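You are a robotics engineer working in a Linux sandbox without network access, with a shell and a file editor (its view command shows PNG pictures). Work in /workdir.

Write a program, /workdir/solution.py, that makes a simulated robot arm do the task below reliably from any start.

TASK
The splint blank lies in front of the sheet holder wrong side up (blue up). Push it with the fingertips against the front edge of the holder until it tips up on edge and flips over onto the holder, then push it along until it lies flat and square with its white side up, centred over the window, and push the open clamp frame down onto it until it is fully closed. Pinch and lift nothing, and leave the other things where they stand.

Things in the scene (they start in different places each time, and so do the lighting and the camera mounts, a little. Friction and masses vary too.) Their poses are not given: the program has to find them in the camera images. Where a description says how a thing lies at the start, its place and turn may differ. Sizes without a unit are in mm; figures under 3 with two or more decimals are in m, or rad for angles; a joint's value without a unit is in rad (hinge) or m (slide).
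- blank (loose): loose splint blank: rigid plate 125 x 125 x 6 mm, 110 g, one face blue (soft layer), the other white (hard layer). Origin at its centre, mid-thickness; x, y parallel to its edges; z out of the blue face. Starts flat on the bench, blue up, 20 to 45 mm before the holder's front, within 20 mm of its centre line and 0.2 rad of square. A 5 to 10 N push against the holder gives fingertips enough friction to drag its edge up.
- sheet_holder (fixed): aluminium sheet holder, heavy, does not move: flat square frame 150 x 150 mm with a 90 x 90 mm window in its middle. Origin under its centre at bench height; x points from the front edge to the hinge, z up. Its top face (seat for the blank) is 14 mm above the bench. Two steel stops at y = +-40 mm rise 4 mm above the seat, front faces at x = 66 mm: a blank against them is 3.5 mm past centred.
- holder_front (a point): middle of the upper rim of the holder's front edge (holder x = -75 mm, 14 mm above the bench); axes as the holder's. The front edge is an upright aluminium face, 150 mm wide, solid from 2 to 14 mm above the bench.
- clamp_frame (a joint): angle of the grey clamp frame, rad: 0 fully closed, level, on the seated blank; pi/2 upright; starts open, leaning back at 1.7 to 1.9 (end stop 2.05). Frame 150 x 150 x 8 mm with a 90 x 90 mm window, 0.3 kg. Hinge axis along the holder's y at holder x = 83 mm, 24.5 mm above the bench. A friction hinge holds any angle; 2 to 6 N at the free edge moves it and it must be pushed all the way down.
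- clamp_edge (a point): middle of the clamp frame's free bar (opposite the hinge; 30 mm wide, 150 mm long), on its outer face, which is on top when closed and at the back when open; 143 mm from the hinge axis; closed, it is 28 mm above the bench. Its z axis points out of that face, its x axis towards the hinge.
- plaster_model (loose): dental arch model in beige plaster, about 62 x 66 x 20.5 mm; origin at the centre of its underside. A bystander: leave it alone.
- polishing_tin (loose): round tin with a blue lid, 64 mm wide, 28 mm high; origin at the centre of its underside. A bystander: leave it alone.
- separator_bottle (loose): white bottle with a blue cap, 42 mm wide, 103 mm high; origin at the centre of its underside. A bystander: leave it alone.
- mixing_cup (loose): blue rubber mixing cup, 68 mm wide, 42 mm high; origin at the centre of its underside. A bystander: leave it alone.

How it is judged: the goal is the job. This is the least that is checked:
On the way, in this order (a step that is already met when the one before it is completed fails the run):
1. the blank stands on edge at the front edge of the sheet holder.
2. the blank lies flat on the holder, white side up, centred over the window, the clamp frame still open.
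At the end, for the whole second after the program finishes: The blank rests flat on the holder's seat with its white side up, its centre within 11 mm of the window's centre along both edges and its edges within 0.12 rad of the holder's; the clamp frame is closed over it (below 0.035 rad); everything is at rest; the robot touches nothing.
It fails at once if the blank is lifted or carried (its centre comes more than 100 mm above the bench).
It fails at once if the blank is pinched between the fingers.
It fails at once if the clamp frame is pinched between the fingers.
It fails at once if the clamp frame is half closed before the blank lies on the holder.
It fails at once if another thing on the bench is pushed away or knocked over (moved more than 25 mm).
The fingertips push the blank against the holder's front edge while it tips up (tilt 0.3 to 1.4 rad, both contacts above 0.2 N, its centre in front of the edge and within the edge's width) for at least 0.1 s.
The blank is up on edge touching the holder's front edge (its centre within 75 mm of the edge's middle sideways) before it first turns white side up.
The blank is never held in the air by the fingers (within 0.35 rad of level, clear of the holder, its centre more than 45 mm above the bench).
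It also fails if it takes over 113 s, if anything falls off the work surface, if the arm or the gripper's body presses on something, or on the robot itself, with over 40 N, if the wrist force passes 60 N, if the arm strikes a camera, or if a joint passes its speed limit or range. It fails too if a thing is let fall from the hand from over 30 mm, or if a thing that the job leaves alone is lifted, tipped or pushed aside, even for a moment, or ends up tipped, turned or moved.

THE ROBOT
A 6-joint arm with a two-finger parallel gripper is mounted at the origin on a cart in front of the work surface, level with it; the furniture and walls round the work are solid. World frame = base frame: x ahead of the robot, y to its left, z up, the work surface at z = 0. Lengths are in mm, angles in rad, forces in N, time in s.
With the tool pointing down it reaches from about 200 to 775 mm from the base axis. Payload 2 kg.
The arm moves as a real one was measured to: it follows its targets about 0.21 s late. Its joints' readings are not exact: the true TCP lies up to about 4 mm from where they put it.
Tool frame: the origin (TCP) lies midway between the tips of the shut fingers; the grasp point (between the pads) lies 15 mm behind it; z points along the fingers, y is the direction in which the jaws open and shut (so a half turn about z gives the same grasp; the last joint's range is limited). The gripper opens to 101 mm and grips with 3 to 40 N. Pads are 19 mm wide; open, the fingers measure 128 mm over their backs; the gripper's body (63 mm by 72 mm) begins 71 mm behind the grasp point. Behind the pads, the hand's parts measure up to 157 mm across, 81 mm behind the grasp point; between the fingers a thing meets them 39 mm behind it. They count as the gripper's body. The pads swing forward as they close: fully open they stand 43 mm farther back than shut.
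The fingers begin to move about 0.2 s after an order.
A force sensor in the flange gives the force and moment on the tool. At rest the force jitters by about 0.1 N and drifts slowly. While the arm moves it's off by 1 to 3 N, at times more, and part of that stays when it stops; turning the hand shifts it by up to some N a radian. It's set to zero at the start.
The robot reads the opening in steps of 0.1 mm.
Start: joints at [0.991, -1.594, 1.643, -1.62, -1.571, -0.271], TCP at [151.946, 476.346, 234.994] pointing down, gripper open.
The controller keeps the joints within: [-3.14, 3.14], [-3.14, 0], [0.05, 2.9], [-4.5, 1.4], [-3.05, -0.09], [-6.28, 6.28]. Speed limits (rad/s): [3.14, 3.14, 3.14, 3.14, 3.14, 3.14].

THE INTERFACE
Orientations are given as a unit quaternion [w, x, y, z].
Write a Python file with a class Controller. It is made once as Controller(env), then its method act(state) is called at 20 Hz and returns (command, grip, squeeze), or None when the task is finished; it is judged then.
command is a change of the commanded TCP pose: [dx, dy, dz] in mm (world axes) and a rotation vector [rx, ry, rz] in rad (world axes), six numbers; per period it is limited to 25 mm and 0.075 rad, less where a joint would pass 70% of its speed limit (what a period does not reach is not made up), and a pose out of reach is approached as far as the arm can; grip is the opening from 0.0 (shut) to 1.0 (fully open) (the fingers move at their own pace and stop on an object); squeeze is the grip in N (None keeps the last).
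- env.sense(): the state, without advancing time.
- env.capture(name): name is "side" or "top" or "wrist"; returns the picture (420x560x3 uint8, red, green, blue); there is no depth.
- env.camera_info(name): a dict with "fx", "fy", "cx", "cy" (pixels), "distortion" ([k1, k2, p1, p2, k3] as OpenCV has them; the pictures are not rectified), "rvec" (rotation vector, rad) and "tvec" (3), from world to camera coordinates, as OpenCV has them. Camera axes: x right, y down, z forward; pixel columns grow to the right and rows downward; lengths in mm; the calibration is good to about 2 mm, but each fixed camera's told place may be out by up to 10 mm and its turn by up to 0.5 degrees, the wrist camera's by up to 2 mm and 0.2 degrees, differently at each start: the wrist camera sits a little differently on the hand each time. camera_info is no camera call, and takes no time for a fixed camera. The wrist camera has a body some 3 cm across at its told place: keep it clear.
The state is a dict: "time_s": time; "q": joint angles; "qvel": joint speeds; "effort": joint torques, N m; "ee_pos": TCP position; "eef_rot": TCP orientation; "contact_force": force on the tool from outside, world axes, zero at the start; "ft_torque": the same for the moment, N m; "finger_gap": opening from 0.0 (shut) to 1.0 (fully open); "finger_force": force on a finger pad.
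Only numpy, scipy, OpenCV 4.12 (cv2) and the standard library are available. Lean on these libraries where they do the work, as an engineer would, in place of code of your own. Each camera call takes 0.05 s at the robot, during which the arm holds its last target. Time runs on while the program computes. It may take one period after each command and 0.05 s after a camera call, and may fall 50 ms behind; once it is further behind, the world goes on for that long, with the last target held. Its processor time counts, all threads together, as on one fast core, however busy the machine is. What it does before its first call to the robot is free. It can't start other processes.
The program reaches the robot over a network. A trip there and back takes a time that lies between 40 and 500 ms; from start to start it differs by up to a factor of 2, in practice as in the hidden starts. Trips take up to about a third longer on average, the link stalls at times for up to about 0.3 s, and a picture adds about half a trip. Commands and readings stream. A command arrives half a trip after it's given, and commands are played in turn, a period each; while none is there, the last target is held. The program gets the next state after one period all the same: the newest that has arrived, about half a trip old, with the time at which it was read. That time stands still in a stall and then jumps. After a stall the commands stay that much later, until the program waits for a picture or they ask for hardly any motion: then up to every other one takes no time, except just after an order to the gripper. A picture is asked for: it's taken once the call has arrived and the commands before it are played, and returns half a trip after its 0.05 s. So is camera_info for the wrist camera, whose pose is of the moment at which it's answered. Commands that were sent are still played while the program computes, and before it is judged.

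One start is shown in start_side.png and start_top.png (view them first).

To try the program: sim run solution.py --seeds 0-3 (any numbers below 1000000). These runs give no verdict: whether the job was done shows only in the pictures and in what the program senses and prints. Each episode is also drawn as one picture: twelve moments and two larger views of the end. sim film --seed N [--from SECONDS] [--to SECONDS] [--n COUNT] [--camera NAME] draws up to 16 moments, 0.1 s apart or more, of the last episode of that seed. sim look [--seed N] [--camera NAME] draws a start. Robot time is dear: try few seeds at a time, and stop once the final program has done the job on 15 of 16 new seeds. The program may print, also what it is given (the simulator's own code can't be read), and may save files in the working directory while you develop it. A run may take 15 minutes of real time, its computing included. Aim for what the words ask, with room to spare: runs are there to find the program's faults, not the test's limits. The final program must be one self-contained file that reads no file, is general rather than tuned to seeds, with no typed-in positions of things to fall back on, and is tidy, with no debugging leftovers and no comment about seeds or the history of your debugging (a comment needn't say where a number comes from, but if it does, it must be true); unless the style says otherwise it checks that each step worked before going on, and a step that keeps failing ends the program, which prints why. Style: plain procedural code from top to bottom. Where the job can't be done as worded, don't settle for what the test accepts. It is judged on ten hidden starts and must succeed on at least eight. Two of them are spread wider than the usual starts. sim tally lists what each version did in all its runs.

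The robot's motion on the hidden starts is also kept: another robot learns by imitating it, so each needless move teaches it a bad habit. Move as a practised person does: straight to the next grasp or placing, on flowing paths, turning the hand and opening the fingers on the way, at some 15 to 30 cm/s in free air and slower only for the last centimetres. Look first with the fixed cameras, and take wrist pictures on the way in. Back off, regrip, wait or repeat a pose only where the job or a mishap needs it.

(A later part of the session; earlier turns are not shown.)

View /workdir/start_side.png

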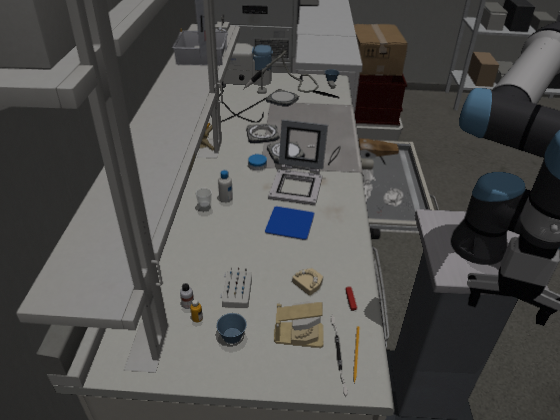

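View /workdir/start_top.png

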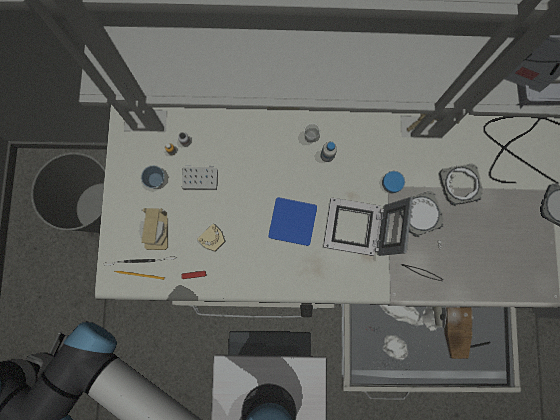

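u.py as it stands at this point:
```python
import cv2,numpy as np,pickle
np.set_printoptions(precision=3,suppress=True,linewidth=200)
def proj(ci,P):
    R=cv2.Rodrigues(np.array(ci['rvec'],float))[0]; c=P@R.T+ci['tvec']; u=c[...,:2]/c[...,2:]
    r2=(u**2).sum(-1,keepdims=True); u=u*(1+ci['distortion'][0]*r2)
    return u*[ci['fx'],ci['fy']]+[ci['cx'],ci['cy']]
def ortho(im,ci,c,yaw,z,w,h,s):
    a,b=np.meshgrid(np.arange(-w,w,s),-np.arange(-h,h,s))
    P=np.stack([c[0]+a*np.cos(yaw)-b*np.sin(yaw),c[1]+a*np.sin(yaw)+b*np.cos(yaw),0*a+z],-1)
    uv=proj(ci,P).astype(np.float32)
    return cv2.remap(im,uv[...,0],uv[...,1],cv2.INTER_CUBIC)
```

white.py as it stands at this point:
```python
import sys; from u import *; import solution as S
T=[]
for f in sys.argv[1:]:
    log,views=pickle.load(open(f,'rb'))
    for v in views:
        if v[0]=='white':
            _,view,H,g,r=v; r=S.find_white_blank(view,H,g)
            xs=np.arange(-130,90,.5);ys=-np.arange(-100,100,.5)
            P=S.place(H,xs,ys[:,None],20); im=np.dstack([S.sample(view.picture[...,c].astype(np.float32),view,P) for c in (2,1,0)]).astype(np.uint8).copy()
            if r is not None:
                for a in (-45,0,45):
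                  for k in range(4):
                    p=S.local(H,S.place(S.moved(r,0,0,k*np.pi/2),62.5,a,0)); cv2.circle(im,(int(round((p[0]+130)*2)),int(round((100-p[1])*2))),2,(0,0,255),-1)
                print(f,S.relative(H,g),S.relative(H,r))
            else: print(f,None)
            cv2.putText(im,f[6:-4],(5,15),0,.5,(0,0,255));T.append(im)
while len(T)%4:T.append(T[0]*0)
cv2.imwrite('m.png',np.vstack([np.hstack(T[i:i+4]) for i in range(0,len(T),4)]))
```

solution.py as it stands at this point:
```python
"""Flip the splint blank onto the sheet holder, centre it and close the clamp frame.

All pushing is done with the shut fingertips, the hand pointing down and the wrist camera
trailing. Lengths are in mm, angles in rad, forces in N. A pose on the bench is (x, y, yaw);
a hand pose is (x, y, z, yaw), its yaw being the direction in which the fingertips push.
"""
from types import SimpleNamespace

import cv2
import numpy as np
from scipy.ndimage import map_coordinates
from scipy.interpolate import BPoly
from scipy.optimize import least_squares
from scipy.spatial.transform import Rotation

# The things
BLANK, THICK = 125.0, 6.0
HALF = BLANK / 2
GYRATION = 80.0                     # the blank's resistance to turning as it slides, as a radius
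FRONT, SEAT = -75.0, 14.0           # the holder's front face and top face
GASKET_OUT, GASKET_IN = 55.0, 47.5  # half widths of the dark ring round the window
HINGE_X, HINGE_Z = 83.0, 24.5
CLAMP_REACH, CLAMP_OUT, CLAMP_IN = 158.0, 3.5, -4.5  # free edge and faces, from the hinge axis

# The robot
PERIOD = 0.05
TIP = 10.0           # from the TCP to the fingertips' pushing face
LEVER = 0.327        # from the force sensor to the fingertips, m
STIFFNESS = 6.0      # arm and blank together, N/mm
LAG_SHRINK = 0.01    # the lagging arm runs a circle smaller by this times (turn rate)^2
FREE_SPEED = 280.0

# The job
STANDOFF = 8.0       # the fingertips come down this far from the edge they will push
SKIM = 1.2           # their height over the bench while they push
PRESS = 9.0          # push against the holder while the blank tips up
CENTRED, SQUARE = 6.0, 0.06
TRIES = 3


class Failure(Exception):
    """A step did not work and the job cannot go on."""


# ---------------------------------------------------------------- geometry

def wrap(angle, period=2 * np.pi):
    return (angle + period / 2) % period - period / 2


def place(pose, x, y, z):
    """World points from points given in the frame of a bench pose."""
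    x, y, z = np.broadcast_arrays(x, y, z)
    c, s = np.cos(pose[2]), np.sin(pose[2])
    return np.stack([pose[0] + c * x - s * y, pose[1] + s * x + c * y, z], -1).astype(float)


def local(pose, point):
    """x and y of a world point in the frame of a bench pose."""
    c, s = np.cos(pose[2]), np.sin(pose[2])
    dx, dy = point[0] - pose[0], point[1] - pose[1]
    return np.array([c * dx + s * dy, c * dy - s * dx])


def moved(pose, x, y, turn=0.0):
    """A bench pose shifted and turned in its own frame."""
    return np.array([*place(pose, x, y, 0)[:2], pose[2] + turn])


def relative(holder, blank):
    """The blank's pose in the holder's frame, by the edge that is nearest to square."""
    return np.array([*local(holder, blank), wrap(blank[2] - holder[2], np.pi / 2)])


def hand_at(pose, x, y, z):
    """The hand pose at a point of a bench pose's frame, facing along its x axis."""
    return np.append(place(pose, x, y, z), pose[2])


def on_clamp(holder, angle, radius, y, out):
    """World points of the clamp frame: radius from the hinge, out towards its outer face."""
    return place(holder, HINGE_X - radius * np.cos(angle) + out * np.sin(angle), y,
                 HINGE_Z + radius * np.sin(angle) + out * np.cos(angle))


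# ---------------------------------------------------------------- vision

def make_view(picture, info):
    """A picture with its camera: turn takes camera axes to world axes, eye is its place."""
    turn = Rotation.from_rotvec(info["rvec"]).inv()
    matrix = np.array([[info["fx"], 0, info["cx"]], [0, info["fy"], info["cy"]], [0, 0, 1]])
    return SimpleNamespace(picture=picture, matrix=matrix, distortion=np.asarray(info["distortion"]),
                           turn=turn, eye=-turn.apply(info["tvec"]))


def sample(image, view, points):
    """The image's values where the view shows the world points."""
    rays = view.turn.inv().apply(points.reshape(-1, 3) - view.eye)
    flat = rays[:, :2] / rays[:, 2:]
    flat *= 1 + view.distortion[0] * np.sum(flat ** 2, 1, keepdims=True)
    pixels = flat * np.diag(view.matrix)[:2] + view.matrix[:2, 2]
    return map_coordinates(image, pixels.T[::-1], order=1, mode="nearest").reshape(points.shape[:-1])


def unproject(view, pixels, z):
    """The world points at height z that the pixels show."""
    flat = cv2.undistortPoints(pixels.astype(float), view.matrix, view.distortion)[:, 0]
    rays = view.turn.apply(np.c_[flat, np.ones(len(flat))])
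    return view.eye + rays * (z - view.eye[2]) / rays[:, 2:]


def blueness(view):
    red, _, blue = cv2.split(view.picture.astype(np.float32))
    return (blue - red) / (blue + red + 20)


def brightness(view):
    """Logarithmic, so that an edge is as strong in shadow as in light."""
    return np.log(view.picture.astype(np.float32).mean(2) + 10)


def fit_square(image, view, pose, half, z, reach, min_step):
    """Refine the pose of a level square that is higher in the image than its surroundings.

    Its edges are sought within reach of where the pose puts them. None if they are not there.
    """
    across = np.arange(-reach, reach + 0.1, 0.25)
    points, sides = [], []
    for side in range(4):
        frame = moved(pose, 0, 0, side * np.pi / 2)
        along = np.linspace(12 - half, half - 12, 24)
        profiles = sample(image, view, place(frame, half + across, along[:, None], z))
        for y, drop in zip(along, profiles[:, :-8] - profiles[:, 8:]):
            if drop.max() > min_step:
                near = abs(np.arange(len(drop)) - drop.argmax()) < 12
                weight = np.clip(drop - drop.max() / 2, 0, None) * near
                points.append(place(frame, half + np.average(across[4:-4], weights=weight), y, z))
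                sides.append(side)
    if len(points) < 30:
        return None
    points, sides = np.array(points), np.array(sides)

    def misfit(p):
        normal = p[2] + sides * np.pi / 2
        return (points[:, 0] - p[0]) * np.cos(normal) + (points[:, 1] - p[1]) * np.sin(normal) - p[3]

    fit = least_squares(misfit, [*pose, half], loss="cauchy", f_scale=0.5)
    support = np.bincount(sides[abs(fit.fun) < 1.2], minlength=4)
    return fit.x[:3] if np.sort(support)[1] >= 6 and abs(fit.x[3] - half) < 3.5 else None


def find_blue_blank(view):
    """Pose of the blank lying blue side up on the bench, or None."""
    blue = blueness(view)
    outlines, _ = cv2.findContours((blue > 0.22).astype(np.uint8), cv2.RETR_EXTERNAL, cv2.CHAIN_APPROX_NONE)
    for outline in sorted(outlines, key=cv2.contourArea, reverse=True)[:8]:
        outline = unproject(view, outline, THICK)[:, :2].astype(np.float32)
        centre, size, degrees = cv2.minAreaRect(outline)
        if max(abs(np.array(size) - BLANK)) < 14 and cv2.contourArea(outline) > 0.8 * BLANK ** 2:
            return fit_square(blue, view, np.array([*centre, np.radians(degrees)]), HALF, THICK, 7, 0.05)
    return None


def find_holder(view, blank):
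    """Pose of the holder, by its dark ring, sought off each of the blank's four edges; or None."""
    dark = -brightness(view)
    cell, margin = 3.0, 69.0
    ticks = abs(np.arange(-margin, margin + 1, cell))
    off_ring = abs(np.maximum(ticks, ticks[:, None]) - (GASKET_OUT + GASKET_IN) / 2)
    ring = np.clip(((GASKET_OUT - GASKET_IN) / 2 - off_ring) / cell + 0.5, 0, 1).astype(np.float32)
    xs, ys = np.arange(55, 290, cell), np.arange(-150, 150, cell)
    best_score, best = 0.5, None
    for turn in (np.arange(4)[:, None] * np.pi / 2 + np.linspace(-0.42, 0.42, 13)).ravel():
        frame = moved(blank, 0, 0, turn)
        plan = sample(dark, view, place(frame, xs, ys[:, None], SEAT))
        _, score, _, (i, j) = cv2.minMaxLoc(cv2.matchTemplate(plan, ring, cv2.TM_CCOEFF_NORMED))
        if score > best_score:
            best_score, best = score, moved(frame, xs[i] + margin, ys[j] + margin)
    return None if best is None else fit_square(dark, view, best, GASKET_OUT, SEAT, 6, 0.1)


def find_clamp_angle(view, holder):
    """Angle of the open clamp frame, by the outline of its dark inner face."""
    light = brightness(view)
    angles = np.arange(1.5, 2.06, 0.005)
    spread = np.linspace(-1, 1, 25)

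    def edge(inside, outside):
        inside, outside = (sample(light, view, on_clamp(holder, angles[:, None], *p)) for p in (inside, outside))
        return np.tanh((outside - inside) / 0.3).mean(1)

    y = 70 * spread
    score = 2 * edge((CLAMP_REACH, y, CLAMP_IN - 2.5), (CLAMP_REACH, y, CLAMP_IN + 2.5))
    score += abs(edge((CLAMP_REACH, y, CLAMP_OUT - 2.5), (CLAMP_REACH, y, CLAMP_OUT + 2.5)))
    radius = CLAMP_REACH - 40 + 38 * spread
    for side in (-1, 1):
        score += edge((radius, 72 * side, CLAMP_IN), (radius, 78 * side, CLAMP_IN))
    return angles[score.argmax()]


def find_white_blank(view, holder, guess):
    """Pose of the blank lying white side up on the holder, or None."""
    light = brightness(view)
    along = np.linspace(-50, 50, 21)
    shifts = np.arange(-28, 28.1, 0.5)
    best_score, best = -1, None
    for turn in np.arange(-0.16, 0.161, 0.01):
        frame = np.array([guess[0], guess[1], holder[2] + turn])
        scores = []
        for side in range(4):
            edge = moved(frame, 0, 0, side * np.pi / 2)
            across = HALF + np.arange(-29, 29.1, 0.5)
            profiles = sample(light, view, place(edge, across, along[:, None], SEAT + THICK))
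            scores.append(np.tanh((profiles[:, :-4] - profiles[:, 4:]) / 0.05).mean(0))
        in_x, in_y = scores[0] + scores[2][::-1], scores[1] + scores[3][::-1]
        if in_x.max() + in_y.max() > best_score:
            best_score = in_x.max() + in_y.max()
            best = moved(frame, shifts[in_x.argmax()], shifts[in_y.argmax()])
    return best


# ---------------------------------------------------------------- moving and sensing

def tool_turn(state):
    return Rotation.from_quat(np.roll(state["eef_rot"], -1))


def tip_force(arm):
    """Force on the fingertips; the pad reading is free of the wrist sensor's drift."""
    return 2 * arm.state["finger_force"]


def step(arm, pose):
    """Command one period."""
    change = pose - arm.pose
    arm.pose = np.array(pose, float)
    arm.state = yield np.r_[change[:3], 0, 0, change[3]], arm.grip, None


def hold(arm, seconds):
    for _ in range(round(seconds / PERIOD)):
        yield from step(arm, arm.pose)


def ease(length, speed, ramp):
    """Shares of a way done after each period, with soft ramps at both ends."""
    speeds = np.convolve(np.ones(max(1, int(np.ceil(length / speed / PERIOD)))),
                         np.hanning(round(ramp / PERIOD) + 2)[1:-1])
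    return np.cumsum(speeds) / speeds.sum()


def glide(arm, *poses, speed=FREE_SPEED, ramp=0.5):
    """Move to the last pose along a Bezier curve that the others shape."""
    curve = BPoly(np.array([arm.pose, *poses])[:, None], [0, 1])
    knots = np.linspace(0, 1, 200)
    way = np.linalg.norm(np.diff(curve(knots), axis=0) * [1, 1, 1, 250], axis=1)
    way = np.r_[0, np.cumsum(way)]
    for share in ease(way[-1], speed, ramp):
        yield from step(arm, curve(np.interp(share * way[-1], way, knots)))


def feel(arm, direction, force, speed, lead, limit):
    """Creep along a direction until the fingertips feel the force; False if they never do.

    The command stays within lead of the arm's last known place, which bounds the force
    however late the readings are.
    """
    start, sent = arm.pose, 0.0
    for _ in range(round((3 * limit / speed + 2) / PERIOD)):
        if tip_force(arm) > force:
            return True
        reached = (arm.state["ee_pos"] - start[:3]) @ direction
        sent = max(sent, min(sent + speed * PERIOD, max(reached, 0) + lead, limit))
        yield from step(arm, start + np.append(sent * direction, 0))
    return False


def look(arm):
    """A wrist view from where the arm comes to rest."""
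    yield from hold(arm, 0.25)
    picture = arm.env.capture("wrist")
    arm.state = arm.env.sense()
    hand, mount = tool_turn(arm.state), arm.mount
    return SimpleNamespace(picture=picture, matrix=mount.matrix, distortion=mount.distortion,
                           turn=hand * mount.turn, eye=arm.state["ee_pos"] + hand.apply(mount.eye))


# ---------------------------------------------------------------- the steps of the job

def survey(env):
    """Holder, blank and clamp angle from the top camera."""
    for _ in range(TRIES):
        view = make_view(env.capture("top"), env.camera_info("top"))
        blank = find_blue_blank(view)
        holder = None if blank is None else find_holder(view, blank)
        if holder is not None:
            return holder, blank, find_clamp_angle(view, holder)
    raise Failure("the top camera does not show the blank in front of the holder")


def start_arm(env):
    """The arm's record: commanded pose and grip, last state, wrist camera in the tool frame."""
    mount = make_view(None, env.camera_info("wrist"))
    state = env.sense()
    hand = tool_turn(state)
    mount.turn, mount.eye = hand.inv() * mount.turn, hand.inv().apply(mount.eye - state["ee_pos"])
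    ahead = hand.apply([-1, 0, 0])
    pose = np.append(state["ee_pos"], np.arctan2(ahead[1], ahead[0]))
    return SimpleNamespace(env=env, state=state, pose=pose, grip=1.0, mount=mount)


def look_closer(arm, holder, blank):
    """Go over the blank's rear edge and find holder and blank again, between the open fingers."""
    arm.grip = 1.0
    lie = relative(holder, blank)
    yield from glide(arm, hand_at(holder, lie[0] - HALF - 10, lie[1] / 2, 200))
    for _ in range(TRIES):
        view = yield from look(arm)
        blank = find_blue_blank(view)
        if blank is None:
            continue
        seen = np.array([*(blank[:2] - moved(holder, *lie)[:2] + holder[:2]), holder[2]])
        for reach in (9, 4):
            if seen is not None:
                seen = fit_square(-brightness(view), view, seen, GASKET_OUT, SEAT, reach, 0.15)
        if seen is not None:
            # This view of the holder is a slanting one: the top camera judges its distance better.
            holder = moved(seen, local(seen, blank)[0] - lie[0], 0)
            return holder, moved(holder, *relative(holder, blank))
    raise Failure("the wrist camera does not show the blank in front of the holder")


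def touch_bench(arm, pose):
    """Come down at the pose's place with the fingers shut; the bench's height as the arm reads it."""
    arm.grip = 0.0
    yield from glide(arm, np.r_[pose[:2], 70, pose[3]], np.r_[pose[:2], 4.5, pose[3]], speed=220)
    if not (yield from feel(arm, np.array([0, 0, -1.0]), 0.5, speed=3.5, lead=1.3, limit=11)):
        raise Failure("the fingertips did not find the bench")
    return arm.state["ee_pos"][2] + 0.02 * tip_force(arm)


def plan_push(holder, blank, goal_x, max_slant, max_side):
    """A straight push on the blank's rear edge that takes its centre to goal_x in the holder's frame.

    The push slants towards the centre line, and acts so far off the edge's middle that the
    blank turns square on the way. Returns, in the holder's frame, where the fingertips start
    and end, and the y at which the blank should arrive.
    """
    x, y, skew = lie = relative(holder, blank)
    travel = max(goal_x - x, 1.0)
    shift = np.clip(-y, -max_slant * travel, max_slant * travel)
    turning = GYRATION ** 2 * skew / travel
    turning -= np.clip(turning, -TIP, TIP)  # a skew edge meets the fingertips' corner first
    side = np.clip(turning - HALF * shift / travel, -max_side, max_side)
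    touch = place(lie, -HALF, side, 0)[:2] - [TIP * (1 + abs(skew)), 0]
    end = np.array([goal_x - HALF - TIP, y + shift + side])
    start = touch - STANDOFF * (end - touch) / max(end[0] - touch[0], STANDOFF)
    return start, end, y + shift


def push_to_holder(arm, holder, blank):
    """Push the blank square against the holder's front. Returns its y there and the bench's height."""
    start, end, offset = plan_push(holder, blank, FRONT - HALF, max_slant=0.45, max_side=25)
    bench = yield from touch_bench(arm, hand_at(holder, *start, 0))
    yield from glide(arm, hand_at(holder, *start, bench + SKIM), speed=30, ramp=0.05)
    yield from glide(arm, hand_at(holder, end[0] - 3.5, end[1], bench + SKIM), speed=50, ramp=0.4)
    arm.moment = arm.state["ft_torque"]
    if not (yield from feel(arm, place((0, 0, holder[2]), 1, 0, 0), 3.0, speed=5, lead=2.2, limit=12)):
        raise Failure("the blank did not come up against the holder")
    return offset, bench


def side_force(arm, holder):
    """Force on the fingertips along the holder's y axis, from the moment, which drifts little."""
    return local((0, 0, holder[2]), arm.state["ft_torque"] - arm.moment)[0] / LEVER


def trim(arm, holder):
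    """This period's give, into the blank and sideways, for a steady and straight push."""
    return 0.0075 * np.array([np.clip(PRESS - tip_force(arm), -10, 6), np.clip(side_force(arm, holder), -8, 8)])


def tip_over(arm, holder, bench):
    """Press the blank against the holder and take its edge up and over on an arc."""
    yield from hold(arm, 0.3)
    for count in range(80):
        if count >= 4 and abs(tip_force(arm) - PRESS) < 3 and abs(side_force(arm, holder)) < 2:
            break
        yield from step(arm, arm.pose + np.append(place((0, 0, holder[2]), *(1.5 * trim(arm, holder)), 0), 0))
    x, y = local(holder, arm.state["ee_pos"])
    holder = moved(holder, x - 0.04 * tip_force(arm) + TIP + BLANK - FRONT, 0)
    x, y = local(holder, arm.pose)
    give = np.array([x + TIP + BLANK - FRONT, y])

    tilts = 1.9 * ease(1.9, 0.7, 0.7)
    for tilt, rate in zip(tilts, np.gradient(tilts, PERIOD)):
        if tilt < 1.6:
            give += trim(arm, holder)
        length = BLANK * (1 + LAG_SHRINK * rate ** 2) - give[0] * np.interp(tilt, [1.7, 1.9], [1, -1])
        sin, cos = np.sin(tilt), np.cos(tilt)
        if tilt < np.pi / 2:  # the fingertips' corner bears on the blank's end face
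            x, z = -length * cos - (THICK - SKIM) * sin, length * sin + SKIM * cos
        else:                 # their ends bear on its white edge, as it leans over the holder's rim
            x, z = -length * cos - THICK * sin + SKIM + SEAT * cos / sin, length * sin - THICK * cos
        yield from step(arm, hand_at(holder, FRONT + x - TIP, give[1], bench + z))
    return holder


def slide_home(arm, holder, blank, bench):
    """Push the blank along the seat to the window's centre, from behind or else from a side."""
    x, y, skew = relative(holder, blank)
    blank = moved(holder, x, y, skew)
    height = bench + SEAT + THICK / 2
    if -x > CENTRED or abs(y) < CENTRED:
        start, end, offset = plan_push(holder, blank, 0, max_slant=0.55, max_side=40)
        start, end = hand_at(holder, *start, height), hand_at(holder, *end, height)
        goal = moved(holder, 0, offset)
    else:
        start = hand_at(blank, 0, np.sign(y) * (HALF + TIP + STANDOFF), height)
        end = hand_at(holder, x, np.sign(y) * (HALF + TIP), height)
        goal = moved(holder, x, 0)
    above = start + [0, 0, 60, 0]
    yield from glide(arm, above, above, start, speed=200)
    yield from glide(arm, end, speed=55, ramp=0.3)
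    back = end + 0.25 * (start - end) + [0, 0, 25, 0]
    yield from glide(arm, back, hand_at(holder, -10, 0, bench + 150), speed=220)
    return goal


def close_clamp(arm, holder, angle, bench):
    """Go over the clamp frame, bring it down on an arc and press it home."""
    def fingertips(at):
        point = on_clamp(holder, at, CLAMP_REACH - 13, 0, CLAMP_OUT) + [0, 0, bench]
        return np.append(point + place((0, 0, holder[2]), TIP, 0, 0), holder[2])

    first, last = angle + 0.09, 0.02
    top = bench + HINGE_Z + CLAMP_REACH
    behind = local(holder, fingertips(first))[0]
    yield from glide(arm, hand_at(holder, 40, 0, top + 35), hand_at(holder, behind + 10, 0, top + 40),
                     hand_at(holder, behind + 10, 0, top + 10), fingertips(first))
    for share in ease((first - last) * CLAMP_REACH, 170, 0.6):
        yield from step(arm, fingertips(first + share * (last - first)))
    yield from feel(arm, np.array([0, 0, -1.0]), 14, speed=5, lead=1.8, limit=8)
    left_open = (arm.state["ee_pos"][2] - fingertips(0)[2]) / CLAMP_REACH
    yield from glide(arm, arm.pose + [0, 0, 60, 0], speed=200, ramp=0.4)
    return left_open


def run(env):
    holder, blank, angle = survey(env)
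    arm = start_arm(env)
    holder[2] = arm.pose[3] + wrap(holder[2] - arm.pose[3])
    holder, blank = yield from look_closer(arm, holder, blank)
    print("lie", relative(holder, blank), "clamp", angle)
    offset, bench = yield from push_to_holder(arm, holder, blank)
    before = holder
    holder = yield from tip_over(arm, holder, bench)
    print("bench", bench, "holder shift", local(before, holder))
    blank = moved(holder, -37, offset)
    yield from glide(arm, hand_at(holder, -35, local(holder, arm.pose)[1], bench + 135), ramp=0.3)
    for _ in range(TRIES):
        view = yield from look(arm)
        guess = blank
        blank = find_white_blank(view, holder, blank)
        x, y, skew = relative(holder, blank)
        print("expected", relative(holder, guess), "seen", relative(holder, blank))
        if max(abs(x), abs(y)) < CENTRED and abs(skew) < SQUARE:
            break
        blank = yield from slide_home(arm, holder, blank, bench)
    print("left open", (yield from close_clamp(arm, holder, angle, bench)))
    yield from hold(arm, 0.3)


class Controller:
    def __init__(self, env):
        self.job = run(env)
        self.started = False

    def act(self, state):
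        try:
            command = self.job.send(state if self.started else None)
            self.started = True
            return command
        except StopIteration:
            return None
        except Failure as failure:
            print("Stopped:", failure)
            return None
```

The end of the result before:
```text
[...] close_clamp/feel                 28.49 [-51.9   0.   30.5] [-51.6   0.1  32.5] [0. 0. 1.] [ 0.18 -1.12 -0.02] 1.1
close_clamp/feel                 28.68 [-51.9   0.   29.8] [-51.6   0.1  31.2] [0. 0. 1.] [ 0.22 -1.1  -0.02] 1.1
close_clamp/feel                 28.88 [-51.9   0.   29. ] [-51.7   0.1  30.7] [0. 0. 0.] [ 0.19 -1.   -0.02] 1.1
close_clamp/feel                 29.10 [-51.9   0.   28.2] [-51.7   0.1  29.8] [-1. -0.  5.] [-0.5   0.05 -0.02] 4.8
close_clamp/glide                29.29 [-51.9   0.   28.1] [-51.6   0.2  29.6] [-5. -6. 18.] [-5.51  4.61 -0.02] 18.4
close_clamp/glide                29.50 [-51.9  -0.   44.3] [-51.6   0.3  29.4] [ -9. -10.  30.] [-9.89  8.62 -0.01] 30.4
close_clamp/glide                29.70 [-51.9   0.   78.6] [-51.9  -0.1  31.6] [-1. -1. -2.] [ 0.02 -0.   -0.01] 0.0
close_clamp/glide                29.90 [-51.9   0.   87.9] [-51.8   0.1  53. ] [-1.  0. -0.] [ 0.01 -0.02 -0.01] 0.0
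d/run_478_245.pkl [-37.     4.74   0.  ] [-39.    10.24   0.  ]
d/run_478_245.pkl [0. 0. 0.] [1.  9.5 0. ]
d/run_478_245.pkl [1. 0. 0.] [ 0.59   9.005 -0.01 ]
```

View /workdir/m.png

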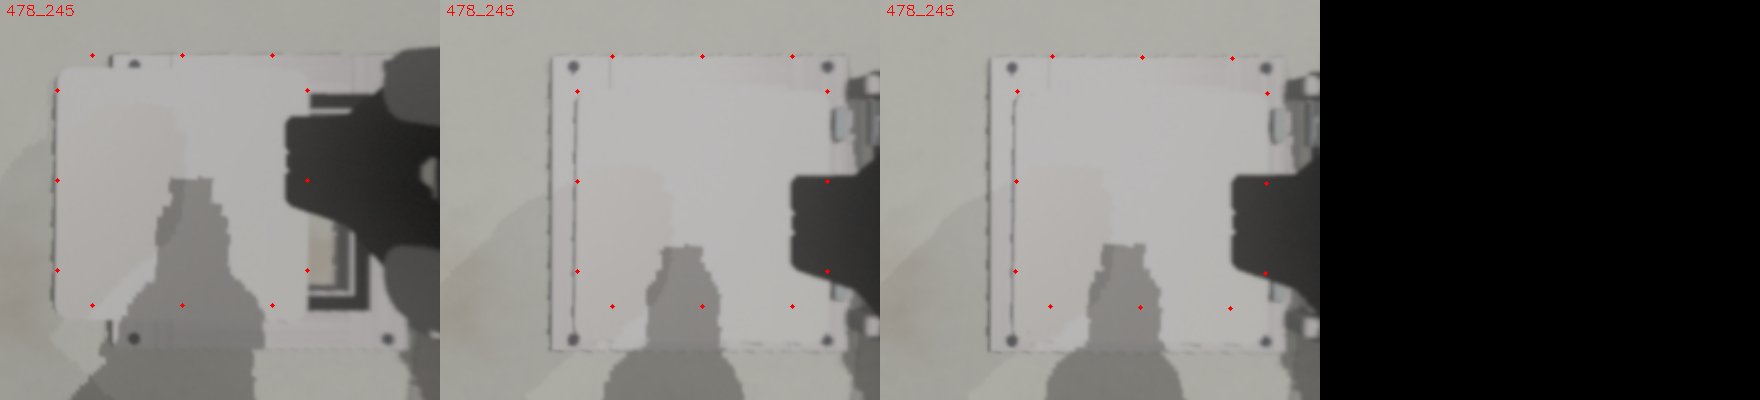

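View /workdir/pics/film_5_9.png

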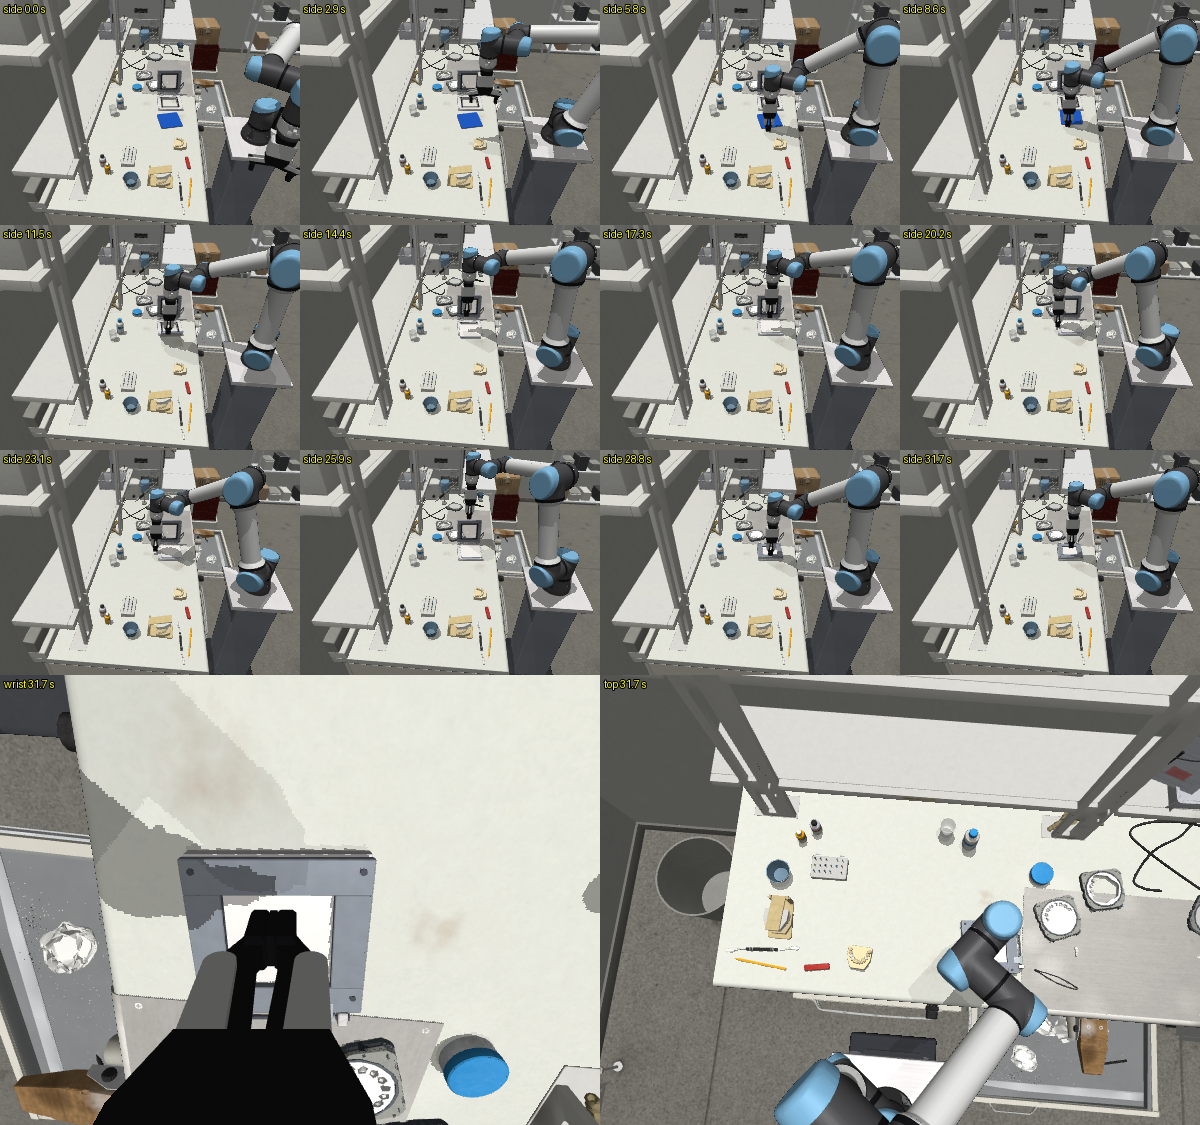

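```bash
cd /workdir; cat > piv.py <<'E'
import sys; from u import *; import solution as S
for f in sys.argv[1:]:
    log,views=pickle.load(open(f,'rb')); H=[v for v in views if v[0]=='white'][0][2]
    L=[l for l in log if l[0].startswith('tip_over')]
    b=L[0][1][2]-S.SKIM; th=np.linspace(-.05,1.57,800)
    mx,mz=-125*np.cos(th)-4.8*np.sin(th),125*np.sin(th)+1.2*np.cos(th)
    def pen(p):
        x,z=S.local(H,p)[0]+85,p[2]-b; i=np.argmin((mx-x)**2+(mz-z)**2); return th[i],(x-mx[i])*np.cos(th[i])-(z-mz[i])*np.sin(th[i])
    M=np.array([[*pen(l[2]['ee_pos']),2*l[2]['finger_force']] for l in L]); C=np.array([pen(l[1]) for l in L])
    g=np.array([0.002,.05,.1,.2,.3,.4,.6,.8,1,1.2,1.3,1.4,1.5])
    print(f);print('th  ',g.round(2));print('meas',np.interp(g,M[:,0],M[:,1]).round(2));print('cmd ',np.interp(g,C[:,0],C[:,1]).round(2));print('F   ',np.interp(g,M[:,0],M[:,2]).round(1))
E
python3 piv.py d/run_478_245.pkl
```

```text
d/run_478_245.pkl
th   [0.   0.05 0.1  0.2  0.3  0.4  0.6  0.8  1.   1.2  1.3  1.4  1.5 ]
meas [0.36 0.43 0.61 0.81 1.   1.19 1.44 1.58 1.6  1.47 1.32 1.11 0.82]
cmd  [1.56 1.32 1.11 0.95 0.98 1.06 1.28 1.51 1.72 1.81 1.8  1.73 1.63]
F    [ 8.6  6.4  5.1  4.2  3.8  3.6  4.1  6.3 10.3 13.7 15.  16.  15.2]
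```

```bash
cd /workdir; python3 - <<'E'
s=open('solution.py').read()
def cut(a,b,new):
    global s
    i=s.index(a); j=s.index(b,i) if b else len(s); s=s[:i]+new+s[j:]
cut("# The robot","class Failure",'''# The robot
PERIOD = 0.05
TIP, TIP_SIDE = 10.0, 12.0  # from the TCP to the shut fingertips' pushing face and to their backs
TIP_RADIUS = 3.0            # rounding of their lower edge
LEVER = 0.327               # from the force sensor to the fingertips, m
STIFFNESS = 6.5             # arm and blank together in a level push, N/mm
CONTACT_GIVE = 0.045        # the part of that which the joints do not read, mm/N
LAG_SHRINK = 0.01           # the lagging arm runs a circle smaller by this times (turn rate)^2
DOWN = np.array([0.0, 0.0, -1.0])

# The job
STANDOFF = 8.0              # the fingertips come down this far from the edge they will push
SKIM = 1.6                  # their height over the bench while they push
PRESS = 8.5                 # push against the holder while the blank tips up
OVERHANG = 26.0             # about this much of the blank lands in front of the holder
CENTRED, SQUARE = 5.0, 0.06
TRIES = 3


''')
cut("def sample(","def unproject",'''def project(view, points):
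    """The pixels (column, row) at which the view shows the points."""
    rays = view.turn.inv().apply(points.reshape(-1, 3) - view.eye)
    flat = rays[:, :2] / rays[:, 2:]
    flat *= 1 + view.distortion[0] * np.sum(flat ** 2, 1, keepdims=True)
    return flat * np.diag(view.matrix)[:2] + view.matrix[:2, 2]


def sample(image, view, points):
    """The image's values where the view shows the world points."""
    values = map_coordinates(image, project(view, points).T[::-1], order=1, mode="nearest")
    return values.reshape(points.shape[:-1])


''')
s=s.replace("np.arange(-150, 150, cell)","np.arange(-165, 165, cell)")
cut("def find_white_blank","# ------",'''def find_pressed_blank(view, holder):
    """The y of the blue blank that lies against the holder's front, from its sides; or None."""
    ys = np.arange(-120, 120, 0.5)
    line = sample(blueness(view), view, place(holder, FRONT - BLANK + 11, ys, THICK))
    blue = ys[line > max(0.1, np.percentile(line, 85) / 2)]
    return (blue[0] + blue[-1]) / 2 if len(blue) and abs(blue[-1] - blue[0] - BLANK) < 5 else None


def find_white_blank(view, mount, holder, expected, spread):
    """Pose of the blank lying white side up on the holder, or None.

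    White on aluminium is a faint edge, so the hand and the holder's own outline are left out,
    and a pose counts for less the more spreads (x, y) it lies from the expected one.
    """
    light = brightness(view)
    hand = [(TIP, side * y, z) for side in (1, -1) for y, z in [(19, 5), (22, -15), (48, -35), (48, -110)][::side]]
    for outline, thickness in ((project(mount, np.array(hand)), cv2.FILLED),
                               (project(view, place(holder, FRONT * np.array([1, 1, -1, -1]),
                                                    FRONT * np.array([1, -1, -1, 1]), SEAT)), 4)):
        cv2.drawContours(light, [outline.round().astype(np.int32)], 0, np.nan, thickness)

    along = np.linspace(-52, 52, 27)[:, None]
    across = np.arange(-29, 29.1, 0.5)
    shifts = across[2:-2]
    best_score, best = -np.inf, None
    for skew in np.linspace(-0.16, 0.16, 33):
        frame = np.append(expected[:2], holder[2] + skew)
        edges = []
        for side in range(4):
            profiles = sample(light, view, place(moved(frame, 0, 0, side * np.pi / 2), HALF + across, along, SEAT + THICK))
            drop = np.nan_to_num(profiles[:, :-4] - profiles[:, 4:])
            edges.append(np.tanh(np.maximum(drop, -drop / 2) / 0.06).mean(0))
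        in_x, in_y = (edges[i] + edges[i + 2][::-1] - 0.15 * np.log1p((shifts / spread[i]) ** 2) for i in (0, 1))
        if in_x.max() + in_y.max() > best_score:
            best_score = in_x.max() + in_y.max()
            best = moved(frame, shifts[in_x.argmax()], shifts[in_y.argmax()])
    return best if hides_gasket(light, view, holder, best) else None


def hides_gasket(light, view, holder, blank):
    """Whether something white covers the holder's dark ring where the blank is said to lie."""
    bars = [moved(holder, 0, 0, side * np.pi / 2) for side in range(4)]
    along = np.linspace(-50, 50, 41)
    ring, window = (np.vstack([place(bar, x, along * x / GASKET_OUT, SEAT) for bar in bars])
                    for x in (GASKET_OUT - 3, GASKET_IN - 7))
    darker = sample(light, view, window) - sample(light, view, ring)
    under = (abs(local(blank, ring.T)).max(0) < HALF - 2) & np.isfinite(darker)
    return under.sum() > 30 and np.mean(darker[under] > 0.4) < 0.1 and \\
        np.median(sample(blueness(view), view, ring[under])) < 0.12


''')
s=s.replace("speed=FREE_SPEED","speed=280")
s=s.replace("np.array([0, 0, -1.0])","DOWN")
cut("def trim(","class Controller",'''def trim(arm, holder):
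    """This period's give, into the blank and sideways, for a steady and straight push."""
    errors = np.clip([PRESS - tip_force(arm), side_force(arm, holder)], -8, 8)
    return PERIOD * errors / STIFFNESS


def press(arm, holder, offset):
    """Settle on a steady push. Returns the holder, placed by touch, and the blank's y as seen."""
    def contact():
        return local(holder, arm.state["ee_pos"])[0] - CONTACT_GIVE * tip_force(arm)

    yield from step(arm, hand_at(holder, contact() + PRESS / STIFFNESS, local(holder, arm.pose)[1], arm.pose[2]))
    seen = find_pressed_blank((yield from look(arm)), holder)
    for _ in range(round(6 / PERIOD)):
        if abs(tip_force(arm) - PRESS) < 3 and abs(side_force(arm, holder)) < 2.5:
            return moved(holder, contact() + TIP + BLANK - FRONT, 0), offset if seen is None else seen
        yield from step(arm, hand_at(holder, *(local(holder, arm.pose) + 1.5 * trim(arm, holder)), arm.pose[2]))
    raise Failure("the blank does not lie firm and square against the holder")


def tip_over(arm, holder, bench):
    """Keep pressing, take the blank's edge up and over on an arc, and let it go past upright."""
    give = local(holder, arm.pose) + [TIP + BLANK - FRONT, 0]
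    tilts = 2.0 * ease(2.0, 0.7, 0.7)
    for tilt, rate in zip(tilts, np.gradient(tilts, PERIOD)):
        sin, cos = np.sin(tilt), np.cos(tilt)
        if tilt < 1.7:
            give += trim(arm, holder)
        depth = give[0] * (1 - 0.3 * sin ** 2)  # the arm is stiffer downwards
        length = BLANK * (1 + LAG_SHRINK * rate ** 2) - depth + np.interp(tilt, [1.84, 2.0], [0, 3])
        if tilt < np.pi / 2:  # the fingertips' rounded edge bears on the blank's end face
            length -= TIP_RADIUS * (sin + cos - 1)
            x, z = -length * cos - (THICK - SKIM) * sin, length * sin + SKIM * cos
        else:                 # their ends bear on its white edge, as it leans over the holder's rim
            x, z = -length * cos - THICK * sin + SKIM + SEAT * cos / sin, length * sin - THICK * cos
        yield from step(arm, hand_at(holder, FRONT + x - TIP, give[1], bench + z))


def look_on_holder(arm, holder, expected, spread):
    """Pose of the blank if it lies white side up on the holder, else None."""
    for _ in range(2):
        blank = find_white_blank((yield from look(arm)), arm.mount, holder, expected, spread)
        if blank is not None:
            return blank
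    return None


def flip(arm, holder, blank):
    """Flip the blank onto the holder. Returns holder, blank and the bench's height."""
    for _ in range(TRIES):
        offset, bench = yield from push_to_holder(arm, holder, blank)
        holder, offset = yield from press(arm, holder, offset)
        yield from tip_over(arm, holder, bench)
        blank = yield from look_on_holder(arm, holder, moved(holder, FRONT - OVERHANG + HALF, offset), (12, 2))
        if blank is not None:
            return holder, blank, bench
        print("The blank did not land on the holder; looking for it on the bench.")
        arm.grip = 1.0
        _, blank = yield from look_closer(arm, holder, moved(holder, FRONT - HALF, offset))
    raise Failure("the blank keeps falling back onto the bench")


def slide(arm, holder, blank, bench):
    """Push the blank towards the window's centre, from behind or else from a side.

    Ends above it, on the way to the clamp frame, and returns where it should now lie.
    """
    x, y, skew = relative(holder, blank)
    if -x > CENTRED or abs(y) < CENTRED:
        start, end, y = plan_push(holder, blank, 0.5 if abs(skew) < SQUARE or -x > CENTRED else 3.5,
                                  max_slant=0.55, max_side=40)
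        goal = moved(holder, 0, y)
    else:
        end = np.array([x, np.sign(y) * (HALF + TIP_SIDE)])
        start = end + [0, y + np.sign(y) * STANDOFF]
        goal = moved(holder, x, 0)
    start, end = (hand_at(holder, *point, bench + SEAT + THICK / 2) for point in (start, end))
    above = start + [0, 0, 60, 0]
    yield from glide(arm, above, above, start, speed=220)
    yield from glide(arm, end, speed=55, ramp=0.4)
    clear = end + 12 * (start - end) / np.linalg.norm(start - end) + [0, 0, 25, 0]
    yield from glide(arm, clear, hand_at(holder, -10, 0, bench + 150), speed=250)
    return goal


def centre(arm, holder, blank, bench):
    """Push the blank along until it is seen to lie square over the window."""
    for _ in range(TRIES):
        goal = yield from slide(arm, holder, blank, bench)
        blank = yield from look_on_holder(arm, holder, goal, (4, 3))
        if blank is None:
            raise Failure("the blank no longer lies on the holder")
        x, y, skew = relative(holder, blank)
        if max(abs(x), abs(y)) < CENTRED and abs(skew) < SQUARE:
            return
    raise Failure(f"the blank stays off centre by {x:.0f} and {y:.0f} mm and {skew:.2f} rad")


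def close_clamp(arm, holder, angle, bench):
    """Go over the clamp frame, bring it down on an arc, press it home and lift off."""
    def fingertips(at):
        point = on_clamp(holder, at, CLAMP_REACH - 14, 0, CLAMP_OUT) + [0, 0, bench]
        return np.append(point + place((0, 0, holder[2]), TIP, 0, 0), holder[2])

    first, last = angle + 0.11, 0.02
    top = bench + HINGE_Z + CLAMP_REACH
    behind = local(holder, fingertips(first))[0]
    yield from glide(arm, hand_at(holder, 40, 0, top + 30), hand_at(holder, behind + 10, 0, top + 45),
                     hand_at(holder, behind + 10, 0, top + 10), fingertips(first), speed=250)
    for share in ease((first - last) * CLAMP_REACH, 170, 0.6):
        yield from step(arm, fingertips(first + share * (last - first)))
    pressed = yield from feel(arm, DOWN, 8, speed=4, lead=1.3, limit=8)
    still_open = (arm.state["ee_pos"][2] - fingertips(0)[2]) / CLAMP_REACH
    yield from glide(arm, arm.pose + [0, 0, 60, 0], speed=200, ramp=0.4)
    if not pressed or abs(still_open) > 0.025:
        raise Failure(f"the clamp frame did not come to rest on the blank ({still_open:.3f} rad)")


def run(env):
    holder, blank, angle = survey(env)
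    arm = start_arm(env)
    holder[2] = arm.pose[3] + wrap(holder[2] - arm.pose[3])
    try:
        holder, blank = yield from look_closer(arm, holder, blank)
        holder, blank, bench = yield from flip(arm, holder, blank)
        yield from centre(arm, holder, blank, bench)
        yield from close_clamp(arm, holder, angle, bench)
        print("Done: the blank lies white side up under the closed clamp frame.")
    except Failure as failure:
        print("Stopped:", failure)
    yield from hold(arm, 0.2)


''')
open('solution.py','w').write(s)
t=open('devtail.py').read()
t=t.replace("""def find_white_blank(view, holder, guess):
    r = _fw(view, holder, guess); VIEWS.append(('white', view, holder, guess, r)); return r""","""def find_white_blank(view, mount, holder, guess, spread):
    r = _fw(view, mount, holder, guess, spread); VIEWS.append(('white', view, holder, guess, r, mount, spread))
    print('white: expected', relative(holder, guess), 'seen', None if r is None else relative(holder, r)); return r
_pp, _fp, _ft = plan_push, find_pressed_blank, tip_over
def plan_push(holder, blank, *a, **k):
    r = _pp(holder, blank, *a, **k); print('plan', relative(holder, blank), r[0], r[1], round(r[2], 1)); VIEWS.append(('plan', None, holder)); return r
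def find_pressed_blank(view, holder):
    r = _fp(view, holder); print('pressed y', r); return r
def tip_over(arm, holder, bench):
    print('bench %.2f' % bench, 'holder shift', local([v for v in VIEWS if v[0] == 'plan'][-1][2], holder), 'clamp %.2f' % VIEWS[0][3])
    yield from _ft(arm, holder, bench)""")
open('devtail.py','w').write(t)
w=open('white.py').read()
w=w.replace("_,view,H,g,r=v; r=S.find_white_blank(view,H,g)","_,view,H,g,r,m,sp=v; r=S.find_white_blank(view,m,H,g,sp)")
open('white.py','w').write(w)
p=open('piv.py').read().replace("l[0].startswith('tip_over')","'tip_over' in l[0]").replace("b=L[0][1][2]-S.SKIM","b=[l for l in log if 'press' in l[0]][0][1][2]-S.SKIM").replace("mx,mz=-125*np.cos(th)-4.8*np.sin(th),125*np.sin(th)+1.2*np.cos(th)","Ln=125-3*(np.sin(th)+np.cos(th)-1);mx,mz=-Ln*np.cos(th)-(6-S.SKIM)*np.sin(th),Ln*np.sin(th)+S.SKIM*np.cos(th)")
open('piv.py','w').write(p)
E
python3 - <<'E'
import sys; sys.path.insert(0,'/workdir')
from u import *; import solution as S, time
log,views=pickle.load(open('/workdir/d/run_478_245.pkl','rb'))
w=[v for v in views if v[0]=='wrist'][0]; h=S.tool_turn(w[2]); v=w[1]
m=S.SimpleNamespace(matrix=v.matrix,distortion=v.distortion,turn=h.inv()*v.turn,eye=h.inv().apply(v.eye-w[2]['ee_pos']))
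for x in views:
    if x[0]=='white':
        t=time.time();r=S.find_white_blank(x[1],m,x[2],x[3],(12,4));print(time.time()-t,None if r is None else S.relative(x[2],r))
# clearance over the clamp with the arm's lag
from scipy import signal
for ang in (1.6,1.7,1.9,2.05):
    H=np.zeros(3); arm=S.SimpleNamespace(pose=np.array([-10,0,150,0.]),grip=0,state=None); g=S.close_clamp(arm,H,ang,0); P=[]
    next(g)
    for i in range(60): P.append(arm.pose.copy()); g.send({'finger_force':0,'ee_pos':arm.pose[:3]})
    P=np.array(P); t=np.arange(60)*.05
    X=np.array([signal.lsim(([1],[.008,.19,1]),P[:,k]-P[0,k],t)[1]+P[0,k] for k in (0,2)]).T; X=X[:X[:,0].argmax()+1]
    out=[]
    for true in (ang-.08,ang,ang+.05):
        d=min(np.hypot(np.maximum(abs(X[:,0]-e[0])-10,0),np.maximum(X[:,1]-e[2],0)).min() for e in (S.on_clamp(H,true,158,0,o) for o in (3.5,-4.5))); out.append(round(d,1))
    print(ang,out,X[-1])
E
```

```text
0.08778595924377441 [-39.5    3.24   0.  ]
0.0818641185760498 [ 0.5 -0.   0. ]
0.08210396766662598 [-0.   0.5  0. ]
1.6 [np.float64(14.0), np.float64(9.1), np.float64(2.8)] [115.735 169.663]
1.7 [np.float64(15.4), np.float64(7.6), np.float64(2.0)] [129.781 166.764]
1.9 [np.float64(13.4), np.float64(5.1), np.float64(0.0)] [156.717 156.918]
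2.05 [np.float64(12.7), np.float64(3.8), np.float64(0.0)] [175.484 145.946]
```

```bash
cd /workdir; python3 - <<'E'
s=open('solution.py').read()
s=s.replace("first, last = angle + 0.11, 0.02","first, last = angle + 0.13, 0.02")
s=s.replace("""hand_at(holder, 40, 0, top + 30), hand_at(holder, behind + 10, 0, top + 45),
                     hand_at(holder, behind + 10, 0, top + 10), fingertips(first), speed=250)""","""hand_at(holder, 40, 0, top + 30), hand_at(holder, behind + 15, 0, top + 50),
                     hand_at(holder, behind + 15, 0, top + 15), fingertips(first), speed=250)""")
open('solution.py','w').write(s)
E
cat solution.py devtail.py > dev.py; sim run dev.py --seeds 20-22
```

```text
seed 20: ran (24.8 s, 0.29 s of it while the program computed)
  peaks (forces smoothed over 0.04 s; joint_speed as a share of its limit): {'wrist_N': 21.58, 'joint_speed': 0.27}
  printed:
    plan [-173.391  -17.141    0.194] [-253.983  -38.893] [-210.     -4.49] -1.0
    pressed y -0.5
    bench 1.25 holder shift [-5.316 -0.   ] clamp 1.83
    white: expected [-38.5  -0.5   0. ] seen [-39.5  -1.    0. ]
    plan [-39.5  -1.    0. ] [-120.      -2.762] [-72.     -1.562] 0.0
    white: expected [0. 0. 0.] seen [ 1. -0.  0.]
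    Done: the blank lies white side up under the closed clamp frame.
    d/run_472_183.pkl
seed 21: ran (25.01 s, 0.16 s of it while the program computed)
  peaks (forces smoothed over 0.04 s; joint_speed as a share of its limit): {'wrist_N': 15.44, 'joint_speed': 0.2}
  printed:
    plan [-167.556   19.036   -0.154] [-248.03    40.076] [-210.      10.912] 5.5
    pressed y 3.25
    bench 2.83 holder shift [-2.594 -0.   ] clamp 1.91
    white: expected [-38.5    3.25   0.  ] seen [-41.995   3.785  -0.01 ]
    plan [-41.995   3.785  -0.01 ] [-122.536   10.806] [-72.      5.567] 0.0
    white: expected [-0.  0.  0.] seen [ 1.  -0.5  0. ]
    Done: the blank lies white side up under the closed clamp frame.
    d/run_626_176.pkl
seed 22: ran (25.43 s, 0.23 s of it while the program computed)
  peaks (forces smoothed over 0.04 s; joint_speed as a share of its limit): {'wrist_N': 18.14, 'joint_speed': 0.26}
  printed:
    plan [-170.761   19.714    0.132] [-255.321   37.688] [-210.      29.746] 4.7
    pressed y 3.25
    bench 2.06 holder shift [-2.434 -0.   ] clamp 1.72
    white: expected [-38.5    3.25   0.  ] seen [-39.505   2.76   -0.01 ]
    plan [-39.505   2.76   -0.01 ] [-120.059    8.373] [-72.      4.312] 0.0
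    white: expected [0. 0. 0.] seen [ 2.005 -0.48   0.01 ]
    Done: the blank lies white side up under the closed clamp frame.
    d/run_549_210.pkl
seed 20 drawn, picture: /workdir/pics/film_8_20.png
seed 21 drawn, picture: /workdir/pics/film_8_21.png
seed 22 drawn, picture: /workdir/pics/film_8_22.png
3 run
```

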